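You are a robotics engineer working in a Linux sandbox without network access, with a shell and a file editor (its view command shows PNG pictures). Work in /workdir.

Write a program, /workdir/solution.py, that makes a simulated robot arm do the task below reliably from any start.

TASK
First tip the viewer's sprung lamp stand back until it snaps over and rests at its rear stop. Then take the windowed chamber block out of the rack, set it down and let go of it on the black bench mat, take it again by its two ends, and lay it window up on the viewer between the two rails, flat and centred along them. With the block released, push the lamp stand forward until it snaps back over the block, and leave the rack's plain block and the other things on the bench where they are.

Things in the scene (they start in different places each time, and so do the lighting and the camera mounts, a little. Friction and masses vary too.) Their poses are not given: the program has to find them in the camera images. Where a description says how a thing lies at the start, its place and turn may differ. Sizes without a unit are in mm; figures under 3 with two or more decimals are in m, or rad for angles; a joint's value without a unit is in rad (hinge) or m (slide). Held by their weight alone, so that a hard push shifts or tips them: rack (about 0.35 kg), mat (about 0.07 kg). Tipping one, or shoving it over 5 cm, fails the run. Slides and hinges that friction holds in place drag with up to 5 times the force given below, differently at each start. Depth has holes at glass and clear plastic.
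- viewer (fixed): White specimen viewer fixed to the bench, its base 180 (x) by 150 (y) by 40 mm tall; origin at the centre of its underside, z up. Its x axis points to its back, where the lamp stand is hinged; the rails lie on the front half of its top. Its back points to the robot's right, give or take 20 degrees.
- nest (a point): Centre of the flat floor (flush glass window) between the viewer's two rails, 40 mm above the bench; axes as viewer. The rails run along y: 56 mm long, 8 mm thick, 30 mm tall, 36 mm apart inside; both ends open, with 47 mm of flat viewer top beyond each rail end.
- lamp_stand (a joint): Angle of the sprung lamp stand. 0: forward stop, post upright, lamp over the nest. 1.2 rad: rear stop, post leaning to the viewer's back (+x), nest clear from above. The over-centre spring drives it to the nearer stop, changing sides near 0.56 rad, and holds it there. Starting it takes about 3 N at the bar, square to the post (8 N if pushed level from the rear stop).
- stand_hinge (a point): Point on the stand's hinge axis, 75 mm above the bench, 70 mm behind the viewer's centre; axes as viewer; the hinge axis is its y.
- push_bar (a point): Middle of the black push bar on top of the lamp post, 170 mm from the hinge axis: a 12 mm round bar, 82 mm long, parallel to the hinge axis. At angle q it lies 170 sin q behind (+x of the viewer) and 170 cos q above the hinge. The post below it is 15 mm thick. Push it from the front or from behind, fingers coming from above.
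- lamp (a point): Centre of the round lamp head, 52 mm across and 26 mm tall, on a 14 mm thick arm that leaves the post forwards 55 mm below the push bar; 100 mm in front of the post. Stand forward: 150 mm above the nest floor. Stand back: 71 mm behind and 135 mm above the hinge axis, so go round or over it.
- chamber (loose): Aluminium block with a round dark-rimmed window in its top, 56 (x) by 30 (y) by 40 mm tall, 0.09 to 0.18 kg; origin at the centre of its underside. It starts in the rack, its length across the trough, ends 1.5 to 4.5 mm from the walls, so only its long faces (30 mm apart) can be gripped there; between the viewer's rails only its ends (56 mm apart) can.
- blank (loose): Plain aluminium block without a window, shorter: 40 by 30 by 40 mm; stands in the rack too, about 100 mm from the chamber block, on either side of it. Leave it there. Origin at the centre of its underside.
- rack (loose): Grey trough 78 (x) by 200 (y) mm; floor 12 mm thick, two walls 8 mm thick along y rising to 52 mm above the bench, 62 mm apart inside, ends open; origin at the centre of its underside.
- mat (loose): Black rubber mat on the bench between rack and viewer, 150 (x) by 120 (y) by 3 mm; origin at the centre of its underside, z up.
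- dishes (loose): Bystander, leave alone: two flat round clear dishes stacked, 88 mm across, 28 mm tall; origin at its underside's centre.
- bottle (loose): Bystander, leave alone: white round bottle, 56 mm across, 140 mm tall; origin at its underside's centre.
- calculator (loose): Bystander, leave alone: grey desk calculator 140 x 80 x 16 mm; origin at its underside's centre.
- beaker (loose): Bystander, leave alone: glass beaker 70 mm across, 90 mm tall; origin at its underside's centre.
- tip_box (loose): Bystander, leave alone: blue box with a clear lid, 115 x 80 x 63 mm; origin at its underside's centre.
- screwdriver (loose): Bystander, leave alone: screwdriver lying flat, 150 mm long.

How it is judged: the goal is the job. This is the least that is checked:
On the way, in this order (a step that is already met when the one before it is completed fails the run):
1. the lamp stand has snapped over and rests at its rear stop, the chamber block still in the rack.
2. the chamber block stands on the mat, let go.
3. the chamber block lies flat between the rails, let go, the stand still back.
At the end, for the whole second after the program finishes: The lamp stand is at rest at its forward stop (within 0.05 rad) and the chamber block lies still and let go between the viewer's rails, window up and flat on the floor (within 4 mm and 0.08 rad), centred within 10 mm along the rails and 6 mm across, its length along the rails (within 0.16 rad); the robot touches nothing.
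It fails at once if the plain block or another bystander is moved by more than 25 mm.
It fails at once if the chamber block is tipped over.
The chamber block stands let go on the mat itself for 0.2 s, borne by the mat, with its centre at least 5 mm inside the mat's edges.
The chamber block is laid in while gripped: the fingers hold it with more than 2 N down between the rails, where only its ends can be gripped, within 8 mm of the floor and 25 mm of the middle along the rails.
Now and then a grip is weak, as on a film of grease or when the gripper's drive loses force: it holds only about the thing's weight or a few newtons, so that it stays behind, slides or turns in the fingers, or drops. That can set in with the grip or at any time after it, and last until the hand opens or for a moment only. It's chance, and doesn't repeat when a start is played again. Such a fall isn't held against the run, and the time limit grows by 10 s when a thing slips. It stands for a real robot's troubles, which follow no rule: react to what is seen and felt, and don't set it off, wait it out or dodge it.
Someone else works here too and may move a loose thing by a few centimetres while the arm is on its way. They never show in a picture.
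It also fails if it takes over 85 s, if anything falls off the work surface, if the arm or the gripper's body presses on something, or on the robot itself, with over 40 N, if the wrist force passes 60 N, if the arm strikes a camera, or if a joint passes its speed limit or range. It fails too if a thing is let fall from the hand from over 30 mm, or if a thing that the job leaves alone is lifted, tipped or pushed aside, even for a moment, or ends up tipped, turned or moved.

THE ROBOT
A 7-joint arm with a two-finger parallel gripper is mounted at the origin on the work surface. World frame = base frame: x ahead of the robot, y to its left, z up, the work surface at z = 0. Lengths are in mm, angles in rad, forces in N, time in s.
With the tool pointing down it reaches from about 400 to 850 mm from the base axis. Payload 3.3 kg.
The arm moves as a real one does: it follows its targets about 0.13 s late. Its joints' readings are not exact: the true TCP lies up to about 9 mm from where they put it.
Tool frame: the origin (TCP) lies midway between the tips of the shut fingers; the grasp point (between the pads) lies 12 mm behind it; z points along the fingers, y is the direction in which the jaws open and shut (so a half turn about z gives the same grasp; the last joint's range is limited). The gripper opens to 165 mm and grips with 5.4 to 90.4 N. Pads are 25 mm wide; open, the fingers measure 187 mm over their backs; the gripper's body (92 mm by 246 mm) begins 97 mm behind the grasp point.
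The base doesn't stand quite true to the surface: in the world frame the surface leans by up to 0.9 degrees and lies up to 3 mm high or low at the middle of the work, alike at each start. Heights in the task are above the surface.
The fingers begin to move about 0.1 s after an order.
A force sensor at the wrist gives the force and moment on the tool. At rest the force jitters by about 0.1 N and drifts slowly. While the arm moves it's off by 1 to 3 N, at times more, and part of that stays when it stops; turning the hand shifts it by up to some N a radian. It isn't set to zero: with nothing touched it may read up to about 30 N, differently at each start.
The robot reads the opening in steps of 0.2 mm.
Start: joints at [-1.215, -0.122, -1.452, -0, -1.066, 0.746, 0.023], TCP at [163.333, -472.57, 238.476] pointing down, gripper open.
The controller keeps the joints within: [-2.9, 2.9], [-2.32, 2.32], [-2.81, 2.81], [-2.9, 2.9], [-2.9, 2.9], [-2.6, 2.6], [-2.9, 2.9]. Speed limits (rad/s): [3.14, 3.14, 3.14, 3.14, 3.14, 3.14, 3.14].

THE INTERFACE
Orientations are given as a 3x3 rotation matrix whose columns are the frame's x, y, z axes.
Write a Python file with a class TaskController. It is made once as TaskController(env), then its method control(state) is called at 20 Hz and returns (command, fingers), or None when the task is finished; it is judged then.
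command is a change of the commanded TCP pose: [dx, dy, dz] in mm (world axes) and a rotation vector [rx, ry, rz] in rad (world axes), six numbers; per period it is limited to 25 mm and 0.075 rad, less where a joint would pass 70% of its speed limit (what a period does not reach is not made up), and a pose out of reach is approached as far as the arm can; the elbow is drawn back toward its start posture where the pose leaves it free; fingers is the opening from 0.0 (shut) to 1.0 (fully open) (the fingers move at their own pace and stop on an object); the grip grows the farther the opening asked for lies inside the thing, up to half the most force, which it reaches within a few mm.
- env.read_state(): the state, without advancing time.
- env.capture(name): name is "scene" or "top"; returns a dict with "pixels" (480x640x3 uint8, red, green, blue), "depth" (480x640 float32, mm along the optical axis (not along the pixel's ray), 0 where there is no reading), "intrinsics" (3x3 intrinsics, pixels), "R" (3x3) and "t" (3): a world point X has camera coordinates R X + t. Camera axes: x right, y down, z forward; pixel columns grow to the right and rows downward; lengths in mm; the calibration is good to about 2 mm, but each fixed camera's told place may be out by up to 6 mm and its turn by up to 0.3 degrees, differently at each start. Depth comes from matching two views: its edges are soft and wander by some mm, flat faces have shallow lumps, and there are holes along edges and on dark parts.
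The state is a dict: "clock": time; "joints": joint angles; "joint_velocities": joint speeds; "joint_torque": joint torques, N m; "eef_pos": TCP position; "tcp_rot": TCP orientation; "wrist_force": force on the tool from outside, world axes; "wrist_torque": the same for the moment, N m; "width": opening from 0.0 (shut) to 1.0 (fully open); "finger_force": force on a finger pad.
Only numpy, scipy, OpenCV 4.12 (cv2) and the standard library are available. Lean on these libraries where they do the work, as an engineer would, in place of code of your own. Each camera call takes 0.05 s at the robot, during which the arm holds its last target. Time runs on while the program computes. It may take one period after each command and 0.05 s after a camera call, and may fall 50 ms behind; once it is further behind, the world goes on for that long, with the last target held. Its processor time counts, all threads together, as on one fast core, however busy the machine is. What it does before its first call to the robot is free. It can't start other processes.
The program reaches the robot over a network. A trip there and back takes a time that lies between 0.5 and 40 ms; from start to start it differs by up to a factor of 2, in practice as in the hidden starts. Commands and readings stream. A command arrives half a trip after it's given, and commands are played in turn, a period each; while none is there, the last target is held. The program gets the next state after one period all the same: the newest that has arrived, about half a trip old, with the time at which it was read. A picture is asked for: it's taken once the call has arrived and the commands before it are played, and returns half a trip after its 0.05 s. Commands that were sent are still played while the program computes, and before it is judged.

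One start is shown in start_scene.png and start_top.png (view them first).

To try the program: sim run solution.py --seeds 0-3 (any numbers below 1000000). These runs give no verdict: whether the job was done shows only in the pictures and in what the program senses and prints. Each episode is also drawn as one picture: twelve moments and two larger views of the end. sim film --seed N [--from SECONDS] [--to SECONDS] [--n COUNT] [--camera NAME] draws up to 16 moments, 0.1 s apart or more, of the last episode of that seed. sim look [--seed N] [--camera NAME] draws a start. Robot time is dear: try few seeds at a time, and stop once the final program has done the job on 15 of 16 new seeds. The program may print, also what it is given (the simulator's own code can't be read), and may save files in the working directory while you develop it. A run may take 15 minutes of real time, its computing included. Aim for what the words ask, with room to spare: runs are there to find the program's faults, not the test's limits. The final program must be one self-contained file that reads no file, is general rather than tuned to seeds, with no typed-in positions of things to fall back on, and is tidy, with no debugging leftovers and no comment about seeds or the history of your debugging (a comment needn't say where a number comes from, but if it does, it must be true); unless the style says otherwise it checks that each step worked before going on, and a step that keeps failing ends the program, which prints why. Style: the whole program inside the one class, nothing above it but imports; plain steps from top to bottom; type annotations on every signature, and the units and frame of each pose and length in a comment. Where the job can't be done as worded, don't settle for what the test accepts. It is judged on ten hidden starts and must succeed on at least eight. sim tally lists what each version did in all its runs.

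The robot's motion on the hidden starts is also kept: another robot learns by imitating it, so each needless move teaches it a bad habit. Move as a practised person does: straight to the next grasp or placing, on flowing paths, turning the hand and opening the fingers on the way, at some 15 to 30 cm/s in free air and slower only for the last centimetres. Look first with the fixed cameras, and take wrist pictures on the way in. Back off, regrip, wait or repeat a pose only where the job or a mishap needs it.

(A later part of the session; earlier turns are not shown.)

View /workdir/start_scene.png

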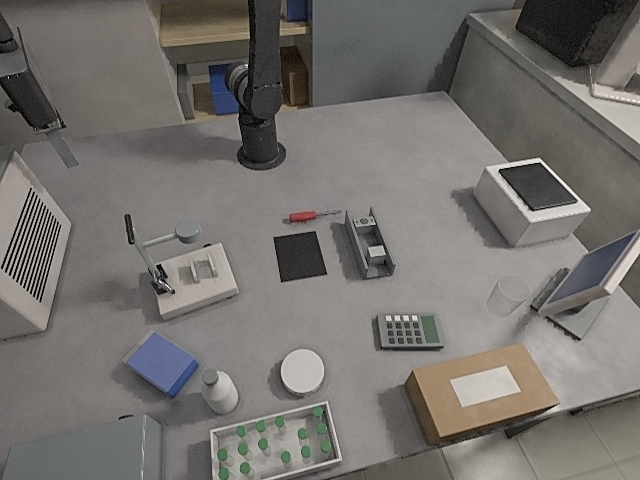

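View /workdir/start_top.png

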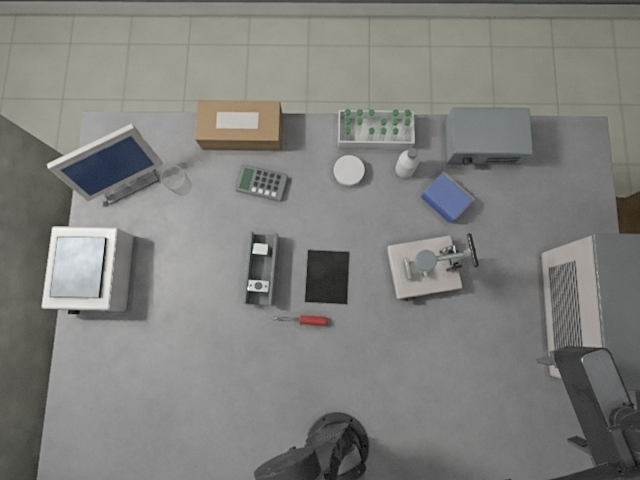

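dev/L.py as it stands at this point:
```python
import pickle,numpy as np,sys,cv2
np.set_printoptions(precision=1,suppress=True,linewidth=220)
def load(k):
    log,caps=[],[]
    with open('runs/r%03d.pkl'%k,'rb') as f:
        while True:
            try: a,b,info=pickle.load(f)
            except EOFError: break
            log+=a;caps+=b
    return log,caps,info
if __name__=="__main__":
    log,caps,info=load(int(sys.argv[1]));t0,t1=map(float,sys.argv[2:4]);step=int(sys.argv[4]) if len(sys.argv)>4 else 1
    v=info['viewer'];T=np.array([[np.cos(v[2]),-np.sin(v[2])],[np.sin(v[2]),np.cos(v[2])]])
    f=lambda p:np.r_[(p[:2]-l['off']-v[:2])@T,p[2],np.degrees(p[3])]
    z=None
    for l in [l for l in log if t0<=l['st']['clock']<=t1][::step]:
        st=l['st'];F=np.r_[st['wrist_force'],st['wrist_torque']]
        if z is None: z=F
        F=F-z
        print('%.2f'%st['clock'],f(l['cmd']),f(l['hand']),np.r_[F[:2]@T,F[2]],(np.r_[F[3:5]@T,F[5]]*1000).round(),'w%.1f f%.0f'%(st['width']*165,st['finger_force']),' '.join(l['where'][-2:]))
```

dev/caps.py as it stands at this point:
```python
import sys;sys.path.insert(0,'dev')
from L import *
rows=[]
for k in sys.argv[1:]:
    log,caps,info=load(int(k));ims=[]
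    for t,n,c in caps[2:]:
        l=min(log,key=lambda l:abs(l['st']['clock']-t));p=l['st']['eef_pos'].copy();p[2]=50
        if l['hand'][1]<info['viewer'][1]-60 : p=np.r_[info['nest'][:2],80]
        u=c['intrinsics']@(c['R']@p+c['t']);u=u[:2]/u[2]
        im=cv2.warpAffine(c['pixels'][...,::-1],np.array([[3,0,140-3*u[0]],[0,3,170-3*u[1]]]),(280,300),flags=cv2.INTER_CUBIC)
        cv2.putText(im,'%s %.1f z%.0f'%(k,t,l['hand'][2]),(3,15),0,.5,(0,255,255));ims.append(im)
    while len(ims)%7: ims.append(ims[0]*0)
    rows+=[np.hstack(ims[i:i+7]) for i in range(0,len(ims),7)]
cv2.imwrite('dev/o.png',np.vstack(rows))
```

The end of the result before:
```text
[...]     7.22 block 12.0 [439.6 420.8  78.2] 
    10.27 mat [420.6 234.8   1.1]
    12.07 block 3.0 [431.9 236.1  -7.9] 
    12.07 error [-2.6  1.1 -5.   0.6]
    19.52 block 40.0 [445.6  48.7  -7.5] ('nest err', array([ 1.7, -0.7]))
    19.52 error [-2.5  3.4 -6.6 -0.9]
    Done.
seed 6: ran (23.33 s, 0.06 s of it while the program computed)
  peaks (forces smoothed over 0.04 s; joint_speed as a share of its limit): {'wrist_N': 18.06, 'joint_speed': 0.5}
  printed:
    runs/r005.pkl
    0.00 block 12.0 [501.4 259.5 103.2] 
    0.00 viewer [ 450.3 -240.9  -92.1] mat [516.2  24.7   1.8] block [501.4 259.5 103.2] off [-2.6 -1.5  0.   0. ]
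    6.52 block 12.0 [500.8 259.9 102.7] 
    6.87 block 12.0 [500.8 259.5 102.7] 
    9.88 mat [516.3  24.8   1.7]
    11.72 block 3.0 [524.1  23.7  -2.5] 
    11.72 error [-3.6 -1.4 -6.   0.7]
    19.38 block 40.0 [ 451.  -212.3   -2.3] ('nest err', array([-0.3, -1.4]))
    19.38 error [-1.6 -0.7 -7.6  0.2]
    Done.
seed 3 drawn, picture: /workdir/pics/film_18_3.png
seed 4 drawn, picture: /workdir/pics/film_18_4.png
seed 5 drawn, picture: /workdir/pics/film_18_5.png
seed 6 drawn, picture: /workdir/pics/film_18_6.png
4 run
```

```bash
cd /workdir; python3 dev/L.py 4 7.6 9.6 | cut -c1-150; python3 dev/L.py 7 20.2 22.4 2| cut -c1-150; python3 dev/caps.py 4 6 7; sim tally
```

View /workdir/dev/o.png

```text
7.62 [-496.6  -91.7   45.8    5. ] [-496.6  -91.6   54.1    4.8] [0. 0. 0.] [0. 0. 0.] w67.9 f0 _take:162 _follow:524
7.67 [-496.6  -91.7   43.4    5. ] [-496.6  -91.6   51.7    4.8] [-0.  -0.3 -0.2] [ 5. -2.  0.] w67.9 f0 _take:162 _follow:524
7.72 [-496.6  -91.7   41.1    5. ] [-496.6  -91.6   49.3    4.8] [-0.1 -0.  -0. ] [16.  3.  3.] w67.9 f0 _take:162 _follow:524
7.77 [-496.6  -91.7   38.7    5. ] [-496.6  -91.6   46.9    4.8] [-0.1 -0.1  0.2] [-0.  1.  0.] w67.9 f0 _take:162 _follow:524
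7.82 [-496.6  -91.7   36.3    5. ] [-496.6  -91.6   44.5    4.8] [-0.   0.   0.1] [ 1. -7. 18.] w67.9 f0 _take:162 _follow:524
7.87 [-496.6  -91.7   33.9    5. ] [-496.6  -91.6   42.2    4.8] [0.  0.1 0.4] [-7. -1.  6.] w67.9 f0 _take:162 _follow:524
7.92 [-496.6  -91.7   32.     5. ] [-496.6  -91.6   39.8    4.8] [-0.6 -0.3  0.4] [-11.   6.   0.] w67.9 f0 _take:162 _follow:524
7.97 [-496.6  -91.7   30.4    5. ] [-496.6  -91.6   37.4    4.8] [ 0.2 -0.2  0.2] [ -5. -10.   7.] w67.9 f0 _take:162 _follow:524
8.02 [-496.6  -91.7   29.2    5. ] [-496.5  -91.7   35.1    4.8] [ 0.3 -0.1  0. ] [ 0. -1. 11.] w67.9 f0 _take:162 _follow:524
8.07 [-496.6  -91.7   28.4    5. ] [-496.5  -91.7   33.     4.8] [-0.1 -0.3 -0. ] [ 6. -1. -1.] w67.9 f0 _take:162 _follow:524
8.12 [-496.6  -91.7   28.     5. ] [-496.4  -91.7   31.2    4.8] [ 0.  -0.2 -0. ] [ 5. -1. -1.] w67.9 f0 _take:162 _follow:524
8.17 [-496.6  -91.7   28.     5. ] [-496.4  -91.8   29.9    4.8] [ 0.2 -0.3 -0.1] [ 2.  1. -4.] w67.9 f0 _grip:172 _wait:501
8.22 [-496.6  -91.7   28.     5. ] [-496.4  -91.8   28.9    4.8] [ 0.2 -0.3  0.1] [-12.  -4.   6.] w67.9 f0 _grip:172 _wait:501
8.27 [-496.6  -91.7   28.     5. ] [-496.5  -91.7   28.4    4.8] [ 0.2 -0.2 -0. ] [-11.  -7.   7.] w67.9 f0 _grip:172 _wait:501
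8.32 [-496.6  -91.7   28.     5. ] [-496.5  -91.7   28.2    4.8] [ 0.2 -0.2  0.2] [-10.  -7.   7.] w62.2 f0 _grip:172 _wait:501
8.37 [-496.6  -91.7   28.     5. ] [-496.6  -91.6   28.1    4.8] [ 0.4 -0.1  0.2] [-11. -14.  11.] w51.6 f0 _grip:172 _wait:501
8.42 [-496.6  -91.7   28.     5. ] [-496.6  -92.    28.     4.7] [ 0.6 -3.5  0.6] [-545.  -84.   20.] w39.3 f1 _grip:172 _wait:501
8.47 [-496.6  -91.7   28.     5. ] [-496.8  -92.    28.     4.7] [-0.  -0.1 -2.6] [-16.  38.   5.] w29.8 f45 _grip:173 _wait:501
8.52 [-496.6  -91.7   29.2    5. ] [-496.9  -91.9   28.     4.7] [-0.  -0.3  1.1] [-54.  -5.   9.] w29.8 f45 _set_on_mat:193 _follow:524
8.57 [-496.6  -91.7   31.7    5. ] [-496.9  -91.9   28.     4.7] [-0.  -0.1  0. ] [-41.   2.  -4.] w29.8 f45 _set_on_mat:193 _follow:524
8.62 [-496.6  -91.7   35.4    5. ] [-496.9  -91.9   28.     4.7] [ 0.3 -0.2  0.1] [-46.   3.   2.] w29.8 f45 _set_on_mat:193 _follow:524
8.67 [-496.6  -91.7   40.4    5. ] [-496.7  -92.1   28.     4.7] [ 0.3 -1.   0.7] [-214.  105.    9.] w29.8 f34 _set_on_mat:193 _follow:524
8.72 [-496.6  -91.7   46.6    5. ] [-496.5  -92.2   28.4    4.8] [ 0.1  0.4 -2.4] [35. 31.  6.] w29.8 f15 _set_on_mat:193 _follow:524
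8.77 [-496.6  -91.7   54.     5. ] [-496.1  -92.4   30.4    4.9] [-0.3  0.6 -3.1] [17. 37.  6.] w29.8 f14 _set_on_mat:193 _follow:524
8.82 [-496.6  -91.7   61.4    5. ] [-495.4  -92.9   34.8    4.9] [-0.3 -0.2 -3.1] [10. 28. -4.] w29.8 f14 _set_on_mat:193 _follow:524
8.87 [-495.4  -91.6   69.2    5.4] [-494.7  -93.4   40.9    4.9] [ 0.9 -1.1 -3.1] [-74. -84.   6.] w29.8 f14 _glide:537 _follow:524
8.92 [-492.2  -91.4   76.6    6.3] [-495.   -93.    48.2    4.9] [ 0.3 -0.5 -0.8] [-46. -20.   4.] w27.2 f0 _glide:537 _follow:524
8.97 [-489.1  -91.2   82.8    7.2] [-495.8  -92.3   56.5    4.9] [ 0.7 -0.1  0.5] [15. 23.  4.] w21.3 f0 _let_go:378 _wait:501
9.02 [-485.9  -91.    87.7    8. ] [-496.3  -91.7   64.8    5.3] [-0.5 -0.7  0.4] [-50.  57.   3.] w19.2 f0 _let_go:378 _wait:501
9.07 [-482.8  -90.8   91.4    8.9] [-495.3  -90.9   72.8    6. ] [-0.2  0.2  0.9] [53. 77.  5.] w18.5 f0 _let_go:378 _wait:501
9.12 [-479.6  -90.6   93.8    9.8] [-492.4  -90.9   79.8    6.7] [ 0.2 -0.3  1.3] [-6. 21. -1.] w24.1 f0 _let_go:378 _wait:501
9.17 [-477.7  -90.5   95.    10.2] [-488.8  -91.1   85.4    7.5] [-0.1  0.2  0.7] [17. 32.  8.] w34.8 f0 _find_block_again:325 _follow:524
9.22 [-477.7  -90.5   95.4   10.2] [-485.   -91.4   89.8    8.3] [ 1.6 -1.1 -0.3] [-81. -83.   8.] w47.1 f0 _find_block_again:325 _follow:524
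9.27 [-477.7  -90.5   95.8   10.2] [-482.5  -90.8   93.5    9.1] [ 0.3 -0.1  0.9] [-43. -34.   6.] w59.4 f0 _find_block_again:325 _follow:524
9.32 [-477.7  -90.5   96.2   10.2] [-480.6  -89.6   96.     9.6] [ 0.2 -0.3  0.8] [-16.  -4.  10.] w65.1 f0 _find_block_again:325 _follow:524
9.37 [-477.7  -90.5   96.6   10.2] [-479.   -88.4   97.2    9.7] [-0.  -0.2  0.3] [-21.   7.  -2.] w67.0 f0 _find_block_again:325 _follow:524
9.42 [-477.7  -90.5   97.    10.2] [-478.   -88.    97.7    9.8] [ 0.3 -0.3  0.1] [-22.  -9.   6.] w67.7 f0 _find_block_again:325 _follow:524
9.47 [-477.7  -90.5   97.    10.2] [-477.9  -88.3   97.8    9.9] [ 0.3 -0.2 -0. ] [-16.   8.   7.] w67.9 f0 _find_block_again:325 _follow:524
9.52 [-477.7  -90.5   97.4   10.8] [-477.7  -88.6   97.8    9.9] [ 0.2 -0.3 -0.3] [-7. 19.  1.] w67.9 f0 _find_block_again:325 _follow:524
20.23 [255.3   0.1 121.5 182.8] [254.7   0.1 152.4 182.7] [0. 0. 0.] [0. 0. 0.] w36.9 f0 _push_stand_forward:303 _follow:524
20.32 [255.1   0.  105.6 182.8] [254.7   0.5 134.3 182.7] [ 0.4  0.2 -0. ] [ 32. -30.  10.] w36.2 f0 _push_stand_forward:303 _follow:524
20.43 [254.8   0.   93.9 182.8] [254.1   1.  117.2 182.8] [ 1.3  0.  -0.3] [ 26. -29.  14.] w36.0 f0 _push_stand_forward:305 _follow:524
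20.52 [253.4   0.   90.  182.8] [253.    1.6 102.3 182.9] [ 0.5  1.2 -0.3] [88. 25. 13.] w36.0 f0 _push_stand_forward:305 _follow:524
20.62 [251.    0.   92.5 182.8] [252.7   0.7  93.1 182.8] [ 1.1  0.3 -1.4] [ 15. -43.   5.] w36.0 f0 _push_stand_forward:305 _follow:524
20.73 [247.9   0.   98.7 182.8] [252.    0.   89.9 182.7] [ 0.8  0.1 -0.7] [ 30. -35.  14.] w36.0 f0 _push_stand_forward:305 _follow:524
20.82 [244.    0.  107.  182.8] [251.2  -0.1  92.6 182.6] [ 1.1  0.5 -0.4] [ 42. -50.   3.] w36.0 f0 _push_stand_forward:306 _follow:524
20.93 [238.8   0.  117.9 182.8] [249.3  -0.4  98.6 182.5] [ 2.8  1.5 -2.5] [  96. -457.   57.] w36.0 f1 _push_stand_forward:306 _follow:524
21.02 [232.    0.  131.  182.8] [246.6  -1.1 107.7 182.4] [ 5.3  1.1 -2.4] [  235. -1010.    21.] w36.0 f2 _push_stand_forward:306 _follow:524
21.12 [224.    0.1 144.3 182.8] [240.7  -1.  120.7 182.5] [ 5.2  1.8 -1. ] [  255. -1010.     6.] w36.0 f2 _push_stand_forward:306 _follow:524
21.23 [214.8   0.1 156.8 182.8] [232.6  -0.9 134.9 182.5] [5.  1.  0.1] [ 116. -985.    5.] w36.0 f2 _push_stand_forward:306 _follow:524
21.32 [204.6   0.1 168.5 182.8] [223.2  -0.7 148.5 182.6] [4.6 0.1 0.2] [ -40. -932.   15.] w36.0 f2 _push_stand_forward:306 _follow:524
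21.43 [193.4   0.1 179.3 182.8] [212.7  -0.6 160.9 182.6] [ 4.1 -0.9  1.7] [-143. -828.   20.] w36.0 f2 _push_stand_forward:306 _follow:524
21.52 [181.3   0.1 189.1 182.8] [201.   -0.2 172.6 182.6] [ 2.9 -1.2  0.1] [-285. -410.   37.] w36.0 f1 _push_stand_forward:306 _follow:524
21.62 [168.5   0.1 197.8 182.8] [187.4   0.9 183.7 182.7] [1.2 0.5 0.7] [ -40. -142.   34.] w36.0 f0 _push_stand_forward:306 _follow:524
21.73 [158.5   0.  207.4 182.8] [175.    1.3 192.7 182.7] [1.1 0.7 1. ] [ 26. -62.  13.] w36.0 f0 _push_stand_forward:307 _follow:524
21.82 [152.9  -0.  218.9 182.8] [162.6   1.9 201.3 182.8] [ 1.1 -0.2  0.1] [-7. -1. 10.] w36.0 f0 _push_stand_forward:307 _follow:524
21.93 [151.7  -0.  232.6 182.8] [153.4   1.4 210.  182.9] [-0.1  0.  -0.5] [-3. 32. 13.] w36.0 f0 _push_stand_forward:307 _follow:524
22.02 [151.7  -0.  245.7 182.8] [149.8   0.2 221.  182.8] [ 0.   0.4 -1. ] [23. 43. 12.] w36.0 f0 _push_stand_forward:307 _follow:524
22.12 [151.7  -0.  254.  182.8] [150.3   0.2 235.2 182.7] [ 1.6  0.6 -0. ] [ 28. -35.  10.] w36.0 f0 _push_stand_forward:307 _follow:524
22.23 [151.7  -0.  257.6 182.8] [150.8   0.6 247.9 182.7] [1.  0.5 0.7] [ 23. -29.   3.] w36.0 f0 _push_stand_forward:307 _follow:524
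22.32 [151.7  -0.  257.6 182.8] [151.1   0.7 256.  182.7] [0.3 0.1 1.2] [20. -1.  7.] w36.0 f0 _push_stand_forward:307 _follow:524
version 1, dev/probe.py: 1 runs, on seeds 0; peak wrist force 0 N, highest fall 0 mm, largest shift of a thing to be left alone 0 mm
version 2, dev/probe.py: 7 runs, on seeds 1-7; peak wrist force 0 N, highest fall 0 mm, largest shift of a thing to be left alone 0 mm
version 3, dev/exp.py: 1 runs, on seeds 0; peak wrist force 3 N, highest fall 0 mm, largest shift of a thing to be left alone 0 mm
version 4, dev/run.py: 1 runs, on seeds 0; peak wrist force 33 N, highest fall 0 mm, largest shift of a thing to be left alone 1 mm
version 5, dev/run.py: 3 runs, on seeds 0-2; peak wrist force 19 N, highest fall 0 mm, largest shift of a thing to be left alone 2 mm
version 6, dev/run.py: 5 runs, on seeds 0,3-6; peak wrist force 22 N, highest fall 0 mm, largest shift of a thing to be left alone 0 mm
The program as it stands hasn't run.
```

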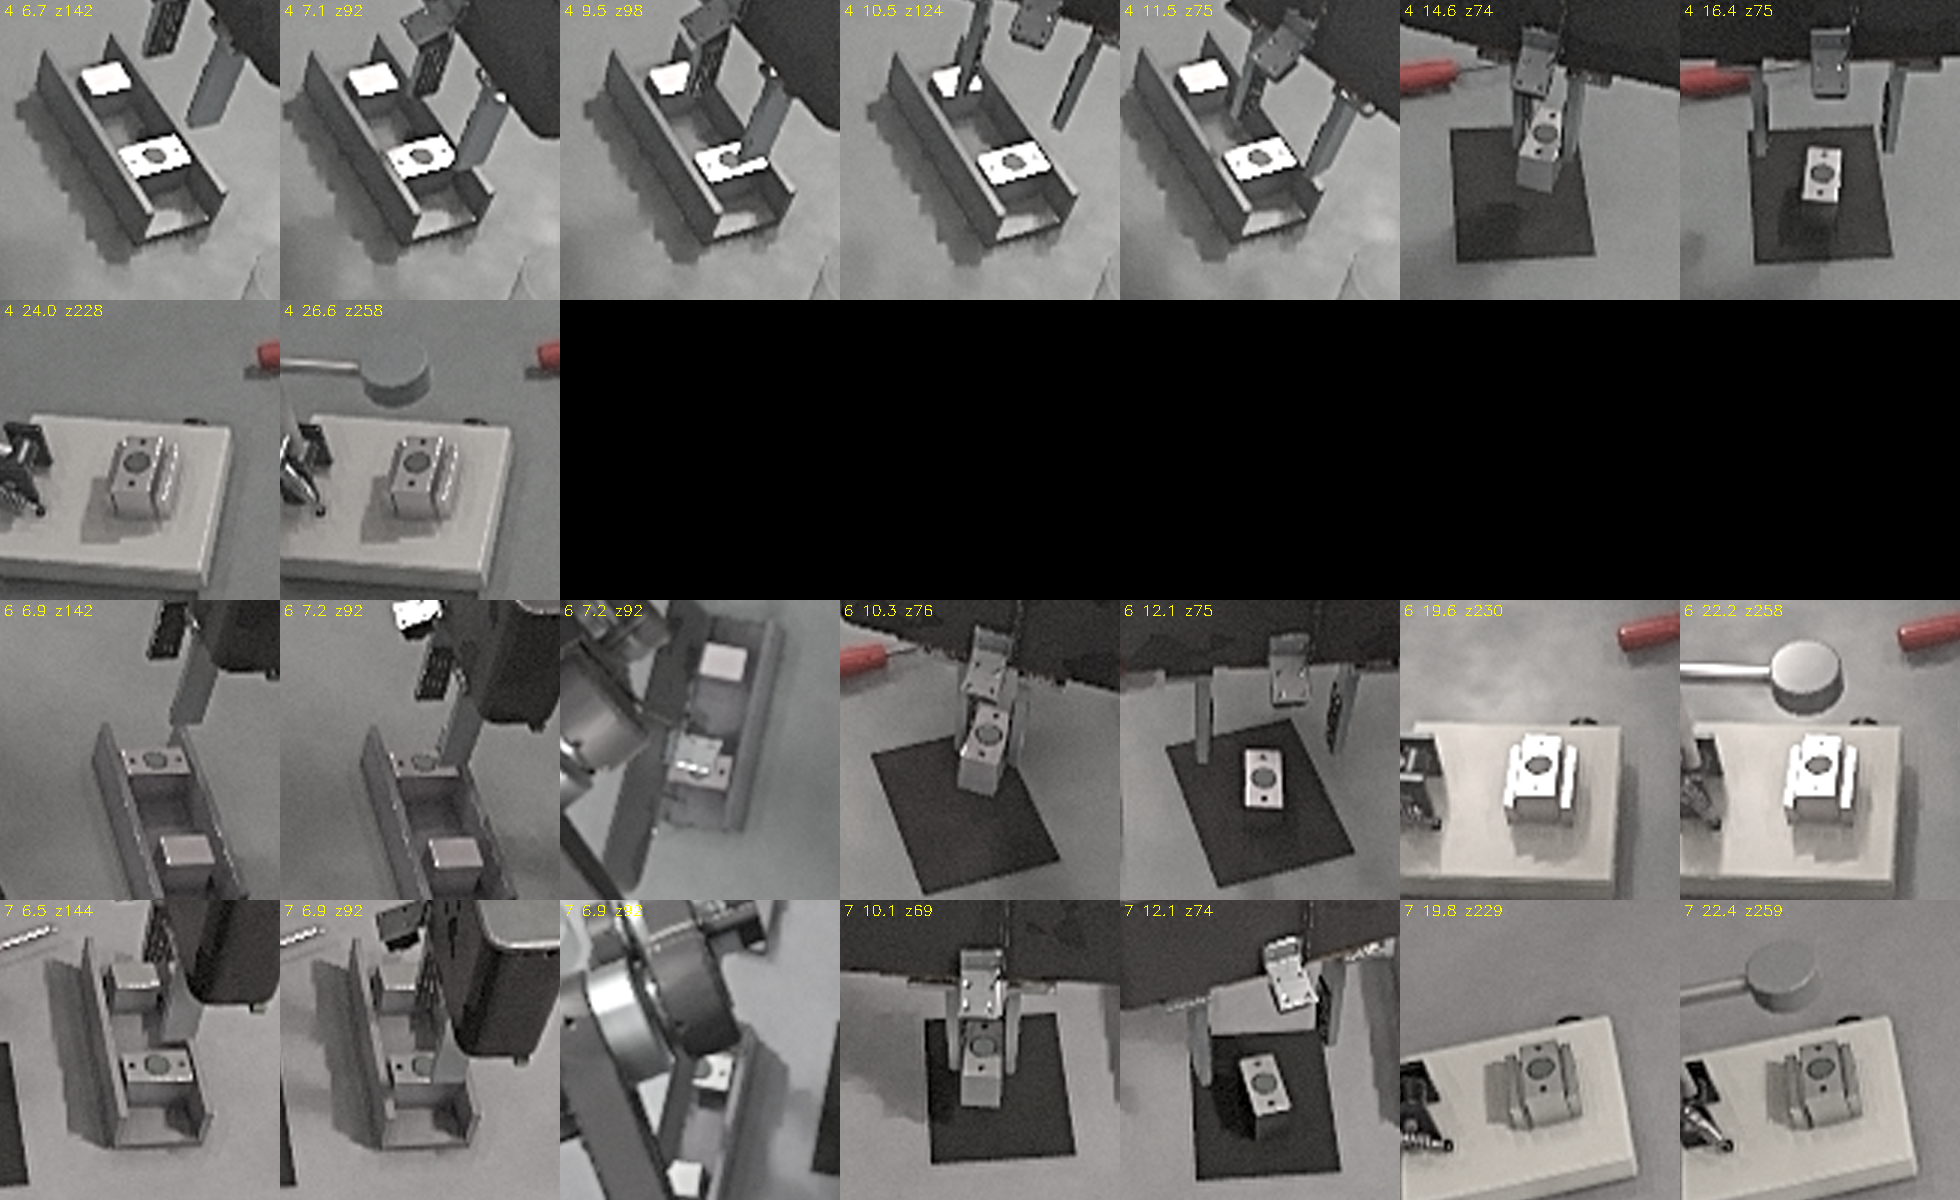

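```bash
cd /workdir; python3 - <<'E'
import sys;sys.path.insert(0,'dev')
from L import *
for k,t,m in ((2,9.7,(594,103)),(7,5.3,(543,34))):
    log,caps,info=load(k);l=min(log,key=lambda l:abs(l['st']['clock']-t));print(l['hand'],np.linalg.norm(l['hand'][:3]-[*m,3]))
for k in range(4,9):
    log,caps,info=load(k)
    F=np.array([l['st']['wrist_force'] for l in log]);t=np.array([l['st']['clock'] for l in log])
    from scipy.ndimage import median_filter
    d=np.linalg.norm(F-median_filter(F,(31,1)),axis=1)
    print(k,[(round(float(t[i]),1),round(float(d[i])),log[i]['where'][-2].split(':')[0]) for i in range(1,len(d)-1) if d[i]>5.5 and d[i]>=d[i-1] and d[i]>d[i+1]],'q7',np.array([l['st']['joints'][6] for l in log]).min().round(2),np.array([l['st']['joints'][6] for l in log]).max().round(2))
E
python3 dev/L.py 8 0 24 3 | cut -c1-70,100-170 | awk '{print}' | head -150
```

```text
[626.4 258.7 105.9   0.2] 189.46624982535218
[533.2 -50.  275.1  -0.1] 284.9044030306159
4 [(15.7, 20, '_let_go'), (21.6, 21, '_let_go')] q7 -2.07 2.11
5 [(11.0, 17, '_let_go'), (17.1, 20, '_let_go')] q7 -2.37 1.85
6 [(11.3, 18, '_let_go'), (17.3, 22, '_let_go')] q7 -1.89 2.46
7 [(11.4, 16, '_let_go'), (17.6, 18, '_let_go')] q7 -2.37 2.16
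8 [(11.4, 19, '_let_go'), (17.2, 24, '_let_go')] q7 -1.94 2.61
0.00 [ 523.1 -207.7  236.1   19.2] [ 521.9 -208.1  232.5   19.3] [0. 0lide:537 _follow:524
0.32 [ 507.1 -201.   244.    18.3] [ 521.7 -207.5  233.2   19.1] [ 0.8w159.3 f0 _glide:537 _follow:524
0.47 [ 476.3 -188.1  257.6   16.7] [ 510.6 -202.4  242.1   17.8] [-0.2w123.3 f0 _glide:537 _follow:524
0.62 [ 442.9 -174.3  269.6   15. ] [ 482.4 -190.   255.3   16.6] [ 0.9w83.8 f0 _glide:537 _follow:524
0.77 [ 408.8 -160.2  279.6   13.3] [ 448.1 -176.9  268.    14.8] [ 0.1w66.7 f0 _glide:537 _follow:524
0.92 [ 374.4 -146.1  287.9   11.6] [ 414.2 -162.6  278.4   13.2] [-0.2w66.0 f0 _glide:537 _follow:524
1.07 [ 339.6 -131.9  294.7    9.9] [ 379.6 -148.3  287.1   11.5] [ 0.2w66.0 f0 _glide:537 _follow:524
1.22 [ 304.7 -117.5  300.2    8.2] [ 344.8 -133.9  294.1    9.8] [-0.1w66.0 f0 _glide:537 _follow:524
1.37 [ 269.6 -103.1  304.2    6.5] [ 309.7 -119.5  299.8    8.1] [ 0.2w66.0 f0 _glide:537 _follow:524
1.52 [234.4 -88.7 306.7   4.8] [ 274.5 -105.   304.1    6.4] [ 0.8  0.0 f0 _glide:537 _follow:524
1.67 [199.1 -74.1 307.6   3.1] [239.  -90.7 306.5   4.8] [-0.4  0.7 -0 _glide:537 _follow:524
1.82 [163.9 -59.5 306.6   1.4] [203.3 -77.  306.6   3.1] [ 0.9  0.6 -0 _glide:537 _follow:524
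1.97 [128.9 -44.8 303.   -0.3] [167.7 -64.2 305.6   1.4] [0.5 0.2 0.6]lide:537 _follow:524
2.12 [ 94.6 -30.1 295.6  -2. ] [132.8 -50.4 302.5  -0.3] [0.3 0.6 0.2]lide:537 _follow:524
2.27 [ 62.8 -16.  281.9  -3.7] [ 98.6 -35.8 295.7  -2. ] [0.3 0.1 0.2]lide:537 _follow:524
2.42 [ 40.9  -5.2 260.1  -5.4] [ 66.7 -20.4 285.   -3.6] [0.7 0.1 0.9]e:537 _follow:524
2.57 [ 35.8  -0.6 239.1  -6.8] [ 43.2  -7.9 264.8  -5.3] [-0.5  1.5  0ip_stand_back:115 _follow:524
2.72 [ 43.2  -0.  229.4  -7.4] [ 35.3  -2.5 243.7  -6.7] [-1.3  0.6 -0ip_stand_back:115 _follow:524
2.87 [ 54.5  -0.  227.2  -7.4] [ 41.   -1.3 231.7  -7.4] [-0.5  0.2 -1 _tip_stand_back:115 _follow:524
3.02 [ 66.8  -0.  225.9  -7.4] [ 52.3  -1.5 227.2  -7.6] [-2.4  0.7  2 f2 _tip_stand_back:116 _follow:524
3.17 [ 86.3  -0.  222.6  -7.4] [ 64.8  -0.7 226.   -7.6] [-2.6 -0.3  2 f1 _tip_stand_back:116 _follow:524
3.32 [112.3   0.  214.7  -7.4] [ 83.6  -0.  223.   -7.6] [-2.  -0.3  2 f1 _tip_stand_back:116 _follow:524
3.47 [137.6   0.  202.4  -7.4] [108.5   0.2 216.4  -7.6] [-0.9 -0.7  0 _tip_stand_back:116 _follow:524
3.62 [160.5  -0.  186.2  -7.4] [134.1   0.2 205.4  -7.7] [-0.3 -0.4  0ip_stand_back:116 _follow:524
3.77 [179.9  -0.  169.7  -7.4] [157.9   0.2 189.8  -7.7] [0.6 1.  0.3]ip_stand_back:117 _follow:524
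3.92 [192.2   0.  176.8  -7.4] [179.1  -0.9 173.8  -7.9] [ 1.1  0.4 -2 f0 _tip_stand_back:117 _follow:524
4.07 [196.2  -0.1 209.2  -7.5] [191.6  -1.7 175.   -7.8] [ 0.4  0.4 -2 _glide:537 _follow:524
4.22 [184.9  -1.3 241.3  -7.7] [196.6   0.  203.2  -7.8] [1.  1.2 0. ] _glide:537 _follow:524
4.37 [155.9  -3.8 263.5  -8. ] [188.3   0.3 234.6  -8. ] [1.6 1.6 0.6] _glide:537 _follow:524
4.52 [120.2  -6.9 276.1  -8.4] [162.6  -0.8 258.1  -8.4] [0.7 0.2 0.8] _glide:537 _follow:524
4.67 [ 82.7 -10.1 283.2  -8.7] [127.7  -5.  272.3  -8.7] [ 0.1  0.9 -0 _glide:537 _follow:524
4.82 [ 44.8 -13.4 286.8  -9.1] [ 90.3  -7.9 280.3  -9.1] [-0.1  0.  -1 _glide:537 _follow:524
4.97 [  6.6 -16.7 287.9  -9.4] [ 52.2 -11.1 284.5  -9.4] [-0.3 -0.3 -0 _glide:537 _follow:524
5.12 [-31.5 -19.9 286.9  -9.8] [ 13.7 -14.7 286.8  -9.7] [-0.4  0.9  0 _glide:537 _follow:524
5.27 [-69.6 -23.2 284.  -10.1] [-24.7 -19.  286.3 -10. ] [ 0.2  0.5 -0 _glide:537 _follow:524
5.42 [-107.4  -26.5  279.3  -10.5] [-63.3 -22.8 283.8 -10.2] [ 0.1  1.0 f0 _glide:537 _follow:524
5.57 [-145.1  -29.7  272.9  -10.8] [-101.4  -26.6  279.4  -10.5] [ 0.6w66.0 f0 _glide:537 _follow:524
5.72 [-182.3  -32.9  264.6  -11.1] [-138.9  -29.9  273.2  -10.9] [-0.5w66.0 f0 _glide:537 _follow:524
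5.87 [-219.1  -36.1  254.2  -11.5] [-176.2  -33.1  265.2  -11.2] [0.7 .0 f0 _glide:537 _follow:524
6.02 [-255.1  -39.2  241.6  -11.8] [-212.9  -36.3  255.2  -11.6] [ 0.2w66.0 f0 _glide:537 _follow:524
6.17 [-290.   -42.2  226.2  -12.2] [-249.   -39.4  242.9  -11.9] [-0. w66.0 f0 _glide:537 _follow:524
6.32 [-323.1  -45.   207.3  -12.5] [-284.   -42.4  227.9  -12.3] [-0.3w66.0 f0 _glide:537 _follow:524
6.47 [-353.1  -47.6  184.   -12.9] [-317.4  -45.3  209.6  -12.6] [ 0.5w66.0 f0 _glide:537 _follow:524
6.62 [-377.4  -49.7  155.6  -13.2] [-347.9  -47.9  186.9  -12.9] [-0.7w66.0 f0 _glide:537 _follow:524
6.77 [-392.1  -51.   125.7  -13.6] [-374.5  -49.   161.3  -13.3] [ 0.3w66.0 f0 _glide:537 _follow:524
6.97 [-397.3  -51.4  101.3  -13.8] [-393.   -51.   123.5  -13.7] [-0.6w66.0 f0 _take:157 _follow:524
7.12 [-398.   -51.5   82.8  -14. ] [-396.2  -51.5  105.   -14. ] [0.5 .7 f0 _take:157 _follow:524
7.32 [-398.   -51.5   69.   -14. ] [-397.   -51.9   81.3  -14.2] [ 0.2.] w67.9 f0 _take:162 _follow:524
7.47 [-398.   -51.5   60.1  -14. ] [-397.9  -51.3   71.1  -14.2] [0.1 .9 f0 _take:162 _follow:524
7.62 [-398.   -51.5   52.9  -14. ] [-397.8  -51.4   61.6  -14.2] [ 0.7.] w67.9 f0 _take:162 _follow:524
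7.77 [-398.   -51.5   45.8  -14. ] [-398.   -51.3   54.1  -14.2] [-0.1w67.9 f0 _take:162 _follow:524
7.92 [-398.   -51.5   38.7  -14. ] [-398.   -51.4   47.   -14.2] [0.2 .9 f0 _take:162 _follow:524
8.07 [-398.   -51.5   32.   -14. ] [-398.   -51.4   39.8  -14.2] [0.1 .9 f0 _take:162 _follow:524
8.22 [-398.   -51.5   28.4  -14. ] [-397.9  -51.5   33.   -14.2] [ 0.3.] w67.9 f0 _take:162 _follow:524
8.37 [-398.   -51.5   28.   -14. ] [-397.8  -51.5   28.9  -14.2] [ 0.1w67.9 f0 _grip:172 _wait:501
8.52 [-398.   -51.5   28.   -14. ] [-397.9  -51.3   28.1  -14.2] [-0. w51.6 f0 _grip:172 _wait:501
8.67 [-398.   -51.5   29.2  -14. ] [-398.3  -51.6   28.1  -14. ] [-0.1w29.8 f45 _set_on_mat:193 _follow:524
8.82 [-398.   -51.5   40.4  -14. ] [-398.3  -51.5   28.1  -14. ] [-0. w29.8 f45 _set_on_mat:193 _follow:524
8.97 [-398.   -51.5   61.5  -14. ] [-396.4  -52.7   34.7  -14.1] [-0.1w29.8 f45 _set_on_mat:193 _follow:524
9.12 [-391.   -51.3   83.3  -10.1] [-396.8  -52.    56.2  -14.1] [-0.7w29.8 f45 _glide:537 _follow:524
9.27 [-368.9  -50.8   98.2   -0.4] [-394.3  -50.9   79.7  -10.5] [-1.2.8 f45 _glide:537 _follow:524
9.42 [-338.1  -50.   103.4   11.1] [-376.4  -49.1   98.3   -1.9] [-2.2.8 f45 _glide:537 _follow:524
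9.57 [-306.5  -49.3  103.3   22.7] [-345.5  -49.3  105.7    9.2] [-0.1w29.8 f45 _glide:537 _follow:524
9.72 [-275.4  -48.5   98.7   34.3] [-313.6  -48.7  106.4   20.7] [-0.4w29.8 f45 _glide:537 _follow:524
9.87 [-246.6  -47.8   88.9   45.9] [-282.2  -47.6  102.5   32.4] [-0.1w29.8 f45 _glide:537 _follow:524
10.02 [-225.   -47.3   74.5   57.5] [-252.1  -45.9   93.6   43.9] [ 0.9.] w29.8 f45 _glide:537 _follow:524
10.17 [-214.1  -47.    59.    69.1] [-229.   -45.1   79.9   55.3] [ 1.5.] w29.8 f45 _glide:537 _follow:524
10.38 [-210.9  -46.9   47.5   78.7] [-212.9  -46.4   60.2   70. ] [ 1.5.] w29.8 f45 _lower:373 _follow:524
10.53 [-210.6  -46.9   40.5   82.6] [-211.   -45.5   52.7   77.1] [ 1.7.] w29.8 f45 _lower:373 _follow:524
10.68 [-210.6  -46.9   35.    82.6] [-210.5  -45.2   46.    81.4] [ 0.0.] w29.8 f45 _lower:373 _follow:524
10.82 [-210.6  -46.9   29.5   82.6] [-210.7  -45.5   38.9   82.3] [ 0.4.] w29.8 f45 _lower:373 _follow:524
10.97 [-210.6  -46.9   24.    82.6] [-210.3  -46.2   31.6   82.3] [ 0.4.] w29.8 f45 _lower:373 _follow:524
11.12 [-210.6  -46.9   18.5   82.6] [-210.2  -46.5   25.2   82.3] [ 0.5.] w29.8 f45 _lower:373 _follow:524
11.28 [-210.2  -46.4   19.9   82.6] [-210.2  -46.4   19.9   82.3] [ 2.0.] w29.8 f45 _let_go:378 _wait:501
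11.43 [-210.2  -46.4   21.3   82.6] [-211.1  -45.8   19.2   82.4] [ 0.7.] w35.5 f0 _set_on_mat:212 _follow:524
11.57 [-210.2  -46.4   33.7   82.6] [-210.2  -47.3   19.3   82.4] [ 0.6.] w71.2 f0 _set_on_mat:212 _follow:524
11.72 [-210.2  -46.4   57.2   82.6] [-209.4  -48.2   29.4   82.4] [ 0.3.] w92.8 f0 _set_on_mat:212 _follow:524
11.88 [-210.2  -46.4   73.8   86.4] [-210.4  -46.8   52.4   82.5] [1.5 w94.0 f0 _set_on_mat:213 _follow:524
12.03 [-210.2  -46.4   77.9   96. ] [-211.   -45.8   71.3   85.9] [ 0.7.] w94.0 f0 _set_on_mat:213 _follow:524
12.22 [-213.4  -40.8   76.6  107.3] [-214.   -40.7   78.1   95.6] [0.8 w94.0 f0 _take:157 _follow:524
12.38 [-213.4  -40.    73.2  118.5] [-213.8  -40.6   78.1  105.4] [1.1 w94.0 f0 _take:157 _follow:524
12.53 [-213.4  -39.    69.1  129.6] [-214.2  -39.4   77.5  116.4] [ 1.9.] w94.0 f0 _take:157 _follow:524
12.68 [-213.4  -38.    65.2  140.7] [-214.4  -38.1   74.1  127.5] [ 1.8.] w94.0 f0 _take:157 _follow:524
12.82 [-213.4  -37.2   61.8  151.8] [-214.4  -37.2   70.2  138.7] [ 1.7.] w94.0 f0 _take:157 _follow:524
12.97 [-213.3  -36.5   59.   162.9] [-214.4  -36.4   66.7  149.9] [ 1.0.] w94.0 f0 _take:157 _follow:524
13.12 [-213.3  -36.1   55.   170.3] [-214.4  -35.6   63.7  160.8] [ 1.8.] w94.0 f0 _take:162 _follow:524
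13.28 [-213.3  -36.1   48.7  172.1] [-214.5  -35.    60.   168.7] [ 1.3.] w94.0 f0 _take:162 _follow:524
13.43 [-213.3  -36.1   41.6  172.1] [-214.6  -34.8   53.8  171.5] [1.7 w94.0 f0 _take:162 _follow:524
13.57 [-213.3  -36.1   34.4  172.1] [-214.   -35.4   44.8  171.9] [1.5 w94.0 f0 _take:162 _follow:524
13.72 [-213.3  -36.1   27.3  172.1] [-213.6  -35.9   36.3  171.9] [ 1.5.] w94.0 f0 _take:162 _follow:524
13.88 [-213.3  -36.1   21.4  172.1] [-213.4  -36.    28.5  171.9] [1.9 w94.0 f0 _take:162 _follow:524
14.03 [-213.3  -36.1   19.   172.1] [-213.2  -36.2   22.3  171.9] [ 1.1.] w94.0 f0 _take:162 _follow:524
14.18 [-213.3  -36.1   19.   172.1] [-213.3  -36.2   19.4  171.9] [ 1.8.] w94.0 f0 _grip:172 _wait:501
14.32 [-213.3  -36.1   19.   172.1] [-213.4  -36.    19.1  171.9] [ 1.1.] w65.3 f0 _grip:172 _wait:501
14.47 [-213.3  -36.1   22.7  172.1] [-213.4  -36.    19.1  171.9] [1.9 w55.6 f45 _lay_in_nest:249 _follow:524
14.62 [-213.3  -36.1   37.4  172.1] [-213.3  -36.2   19.6  171.9] [ 1.6.] w55.6 f45 _lay_in_nest:249 _follow:524
14.78 [-211.5  -35.7   61.8  172.1] [-211.6  -38.2   32.4  171.9] [ 1.8.] w55.6 f45 _glide:537 _follow:524
14.93 [-197.5  -32.8   89.   172.2] [-211.9  -36.4   57.2  171.9] [ 1.8.] w55.6 f45 _glide:537 _follow:524
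15.07 [-167.9  -27.   110.3  172.2] [-201.   -32.1   85.1  172.1] [-1.9.] w55.6 f45 _glide:537 _follow:524
15.22 [-131.8  -19.9  121.3  172.3] [-173.   -26.8  107.7  172.2] [ 1.1.] w55.6 f45 _glide:537 _follow:524
15.38 [-94.5 -12.6 124.9 172.4] [-137.5  -19.9  121.8  172.2] [ 0.7  0w55.6 f45 _glide:537 _follow:524
15.53 [-61.1  -6.1 121.4 172.4] [-100.8  -11.6  127.7  172.2] [ 0.7 -0w55.6 f45 _glide:537 _follow:524
15.68 [-39.3  -1.8 111.6 172.5] [-64.7  -5.1 125.3 172. ] [ 4.8  1.3 -6 f45 _glide:537 _follow:524
15.82 [-31.1  -0.2 100.8 172.6] [-41.1  -2.  116.4 172. ] [ 3.2  0.5 -6 f45 _lower:373 _follow:524
15.97 [-30.1  -0.   93.4 172.6] [-31.2   0.1 105.3 172.1] [ 2.6  0.4 -6 f45 _lower:373 _follow:524
16.12 [-30.1  -0.   87.8 172.6] [-30.    0.1  96.2 172.3] [ 1.8  0.7 -6 f45 _lower:373 _follow:524
16.27 [-30.1  -0.   82.1 172.6] [-30.1   0.1  89.4 172.4] [ 1.6  0.8 -6 f45 _lower:373 _follow:524
16.43 [-30.1  -0.   76.5 172.6] [-30.    0.1  83.2 172.4] [ 1.6  0.9 -6 f45 _lower:373 _follow:524
16.57 [-30.1  -0.   70.8 172.6] [-30.    0.   77.4 172.4] [ 1.1  0.8 -6 f45 _lower:373 _follow:524
16.73 [-30.1  -0.   65.2 172.6] [-30.    0.   71.6 172.4] [ 1.5  0.5 -6 f45 _lower:373 _follow:524
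16.88 [-30.1  -0.   59.5 172.6] [-30.    0.   66.  172.4] [ 1.6  0.3 -6 f45 _lower:373 _follow:524
17.02 [-30.1  -0.   53.8 172.6] [-30.    0.   60.3 172.4] [ 1.5  0.2 -6 f45 _lower:373 _follow:524
17.18 [-30.    0.1  56.2 172.6] [-30.    0.1  56.2 172.5] [ 3.1 -2.2 155.6 f45 _let_go:378 _wait:501
17.32 [-30.    0.1  57.4 172.6] [-30.3   1.1  55.5 172.4] [ 1.2  0.7 -5 f0 _lay_in_nest:275 _follow:524
17.48 [-30.    0.1  67.9 172.6] [-30.   -0.3  55.6 172.4] [ 1.3  0.7 -5 f0 _lay_in_nest:275 _follow:524
17.62 [-29.7   0.1  90.6 172.6] [-29.7  -1.4  64.1 172.4] [ 1.8  0.3 -9 f0 _glide:537 _follow:524
17.77 [-27.4   0.1 123.2 172.6] [-29.9  -0.6  86.3 172.4] [ 1.   0.5 -9 f0 _glide:537 _follow:524
17.93 [-20.5   0.1 161.1 172.6] [-29.7  -0.2 118.4 172.7] [ 0.5  0.7 -9 f0 _glide:537 _follow:524
18.07 [ -7.8   0.1 197.3 172.6] [-23.6   0.3 155.5 172.8] [ 1.2  1.  -9 f0 _glide:537 _follow:524
18.23 [ 11.4   0.2 230.6 172.6] [-11.6   0.5 192.1 172.8] [1.  0.1 0. 0 _glide:537 _follow:524
18.38 [ 37.1   0.2 259.2 172.6] [  6.8   0.7 225.8 172.8] [0.6 0.1 0.30 _glide:537 _follow:524
18.52 [ 68.6   0.2 281.3 172.6] [ 31.7   0.9 255.4 172.8] [ 1.5  1.4 -9 f0 _glide:537 _follow:524
18.68 [104.5   0.2 295.1 172.6] [ 62.3   0.9 279.5 172.8] [0.8 0.4 0.40 _glide:537 _follow:524
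18.82 [142.7   0.1 298.9 172.6] [ 97.5   1.  294.7 172.8] [0.7 0.6 1.10 _glide:537 _follow:524
18.98 [180.1   0.1 291.5 172.6] [135.2   0.1 299.9 172.8] [1.  0.2 0.30 _glide:537 _follow:524
19.12 [212.8   0.  272.3 172.6] [172.6  -0.1 295.4 172.7] [1.4 0.6 0.70 _glide:537 _follow:524
19.27 [236.9  -0.  243.3 172.6] [207.2   0.5 279.3 172.4] [1.1 0.9 1.20 _glide:537 _follow:524
19.43 [250.5  -0.  208.6 172.6] [232.6   0.7 252.  172.4] [2.5 0.7 1.20 _glide:537 _follow:524
19.62 [256.7   2.1 175.9 172.6] [251.9   2.6 209.2 172.4] [ 0.9  0.7 -9 f0 _push_stand_forward:303 _follow:524
19.77 [256.8   1.6 147.8 172.6] [256.1   3.1 183.7 172.5] [ 1.3  1.3 -6 f0 _push_stand_forward:303 _follow:524
19.93 [256.    0.9 121.5 172.6] [256.7   2.5 155.4 172.5] [ 1.5  0.8 -9 f0 _push_stand_forward:303 _follow:524
20.07 [255.4   0.4  98.7 172.6] [256.2   1.9 128.9 172.5] [ 1.9 -0.2  0 f0 _push_stand_forward:303 _follow:524
20.23 [253.4   0.1  90.  172.6] [255.2   1.1 104.8 172.5] [ 1.6  0.4 -0 f0 _push_stand_forward:305 _follow:524
20.38 [249.4   0.   95.6 172.6] [253.5  -0.1  92.5 172.4] [ 1.5  0.5 -0 f0 _push_stand_forward:305 _follow:524
20.52 [243.9   0.  107.  172.6] [251.    0.7  93.1 172.3] [ 1.5  0.9 -0 f0 _push_stand_forward:306 _follow:524
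20.68 [235.6   0.  124.1 172.6] [246.2  -0.1 103.2 172.4] [ 5.   0.8 -0 f1 _push_stand_forward:306 _follow:524
20.82 [223.9   0.  144.2 172.6] [239.2   0.1 121.  172.3] [ 7.  -0.4 -36.0 f2 _push_stand_forward:306 _follow:524
20.98 [209.8   0.  162.7 172.6] [227.4   0.2 141.2 172.3] [6.  0.1 0.20 f2 _push_stand_forward:306 _follow:524
21.12 [193.3   0.  179.2 172.6] [212.4   0.3 160.4 172.4] [5.6 0.4 1.60 f2 _push_stand_forward:306 _follow:524
21.27 [174.9   0.  193.5 172.6] [195.2   0.4 177.2 172.4] [4.3 0.3 2.51 _push_stand_forward:306 _follow:524
21.43 [158.4   0.  207.4 172.6] [175.    0.5 191.5 172.5] [0.5 1.6 0.60 _push_stand_forward:307 _follow:524
21.57 [151.7   0.  225.4 172.6] [156.7  -0.9 205.  172.7] [ 0.3 -0.2  0 f0 _push_stand_forward:307 _follow:524
21.73 [151.7   0.  245.7 172.6] [150.5  -0.4 222.8 172.6] [ 1.2  0.7 -0 f0 _push_stand_forward:307 _follow:524
21.88 [151.7   0.  256.4 172.6] [151.    0.2 243.6 172.5] [1.2 0.7 0.60 _push_stand_forward:307 _follow:524
22.02 [151.7   0.  257.6 172.6] [151.2   0.3 255.4 172.4] [1.8 0.5 0.90 _push_stand_forward:307 _follow:524
```

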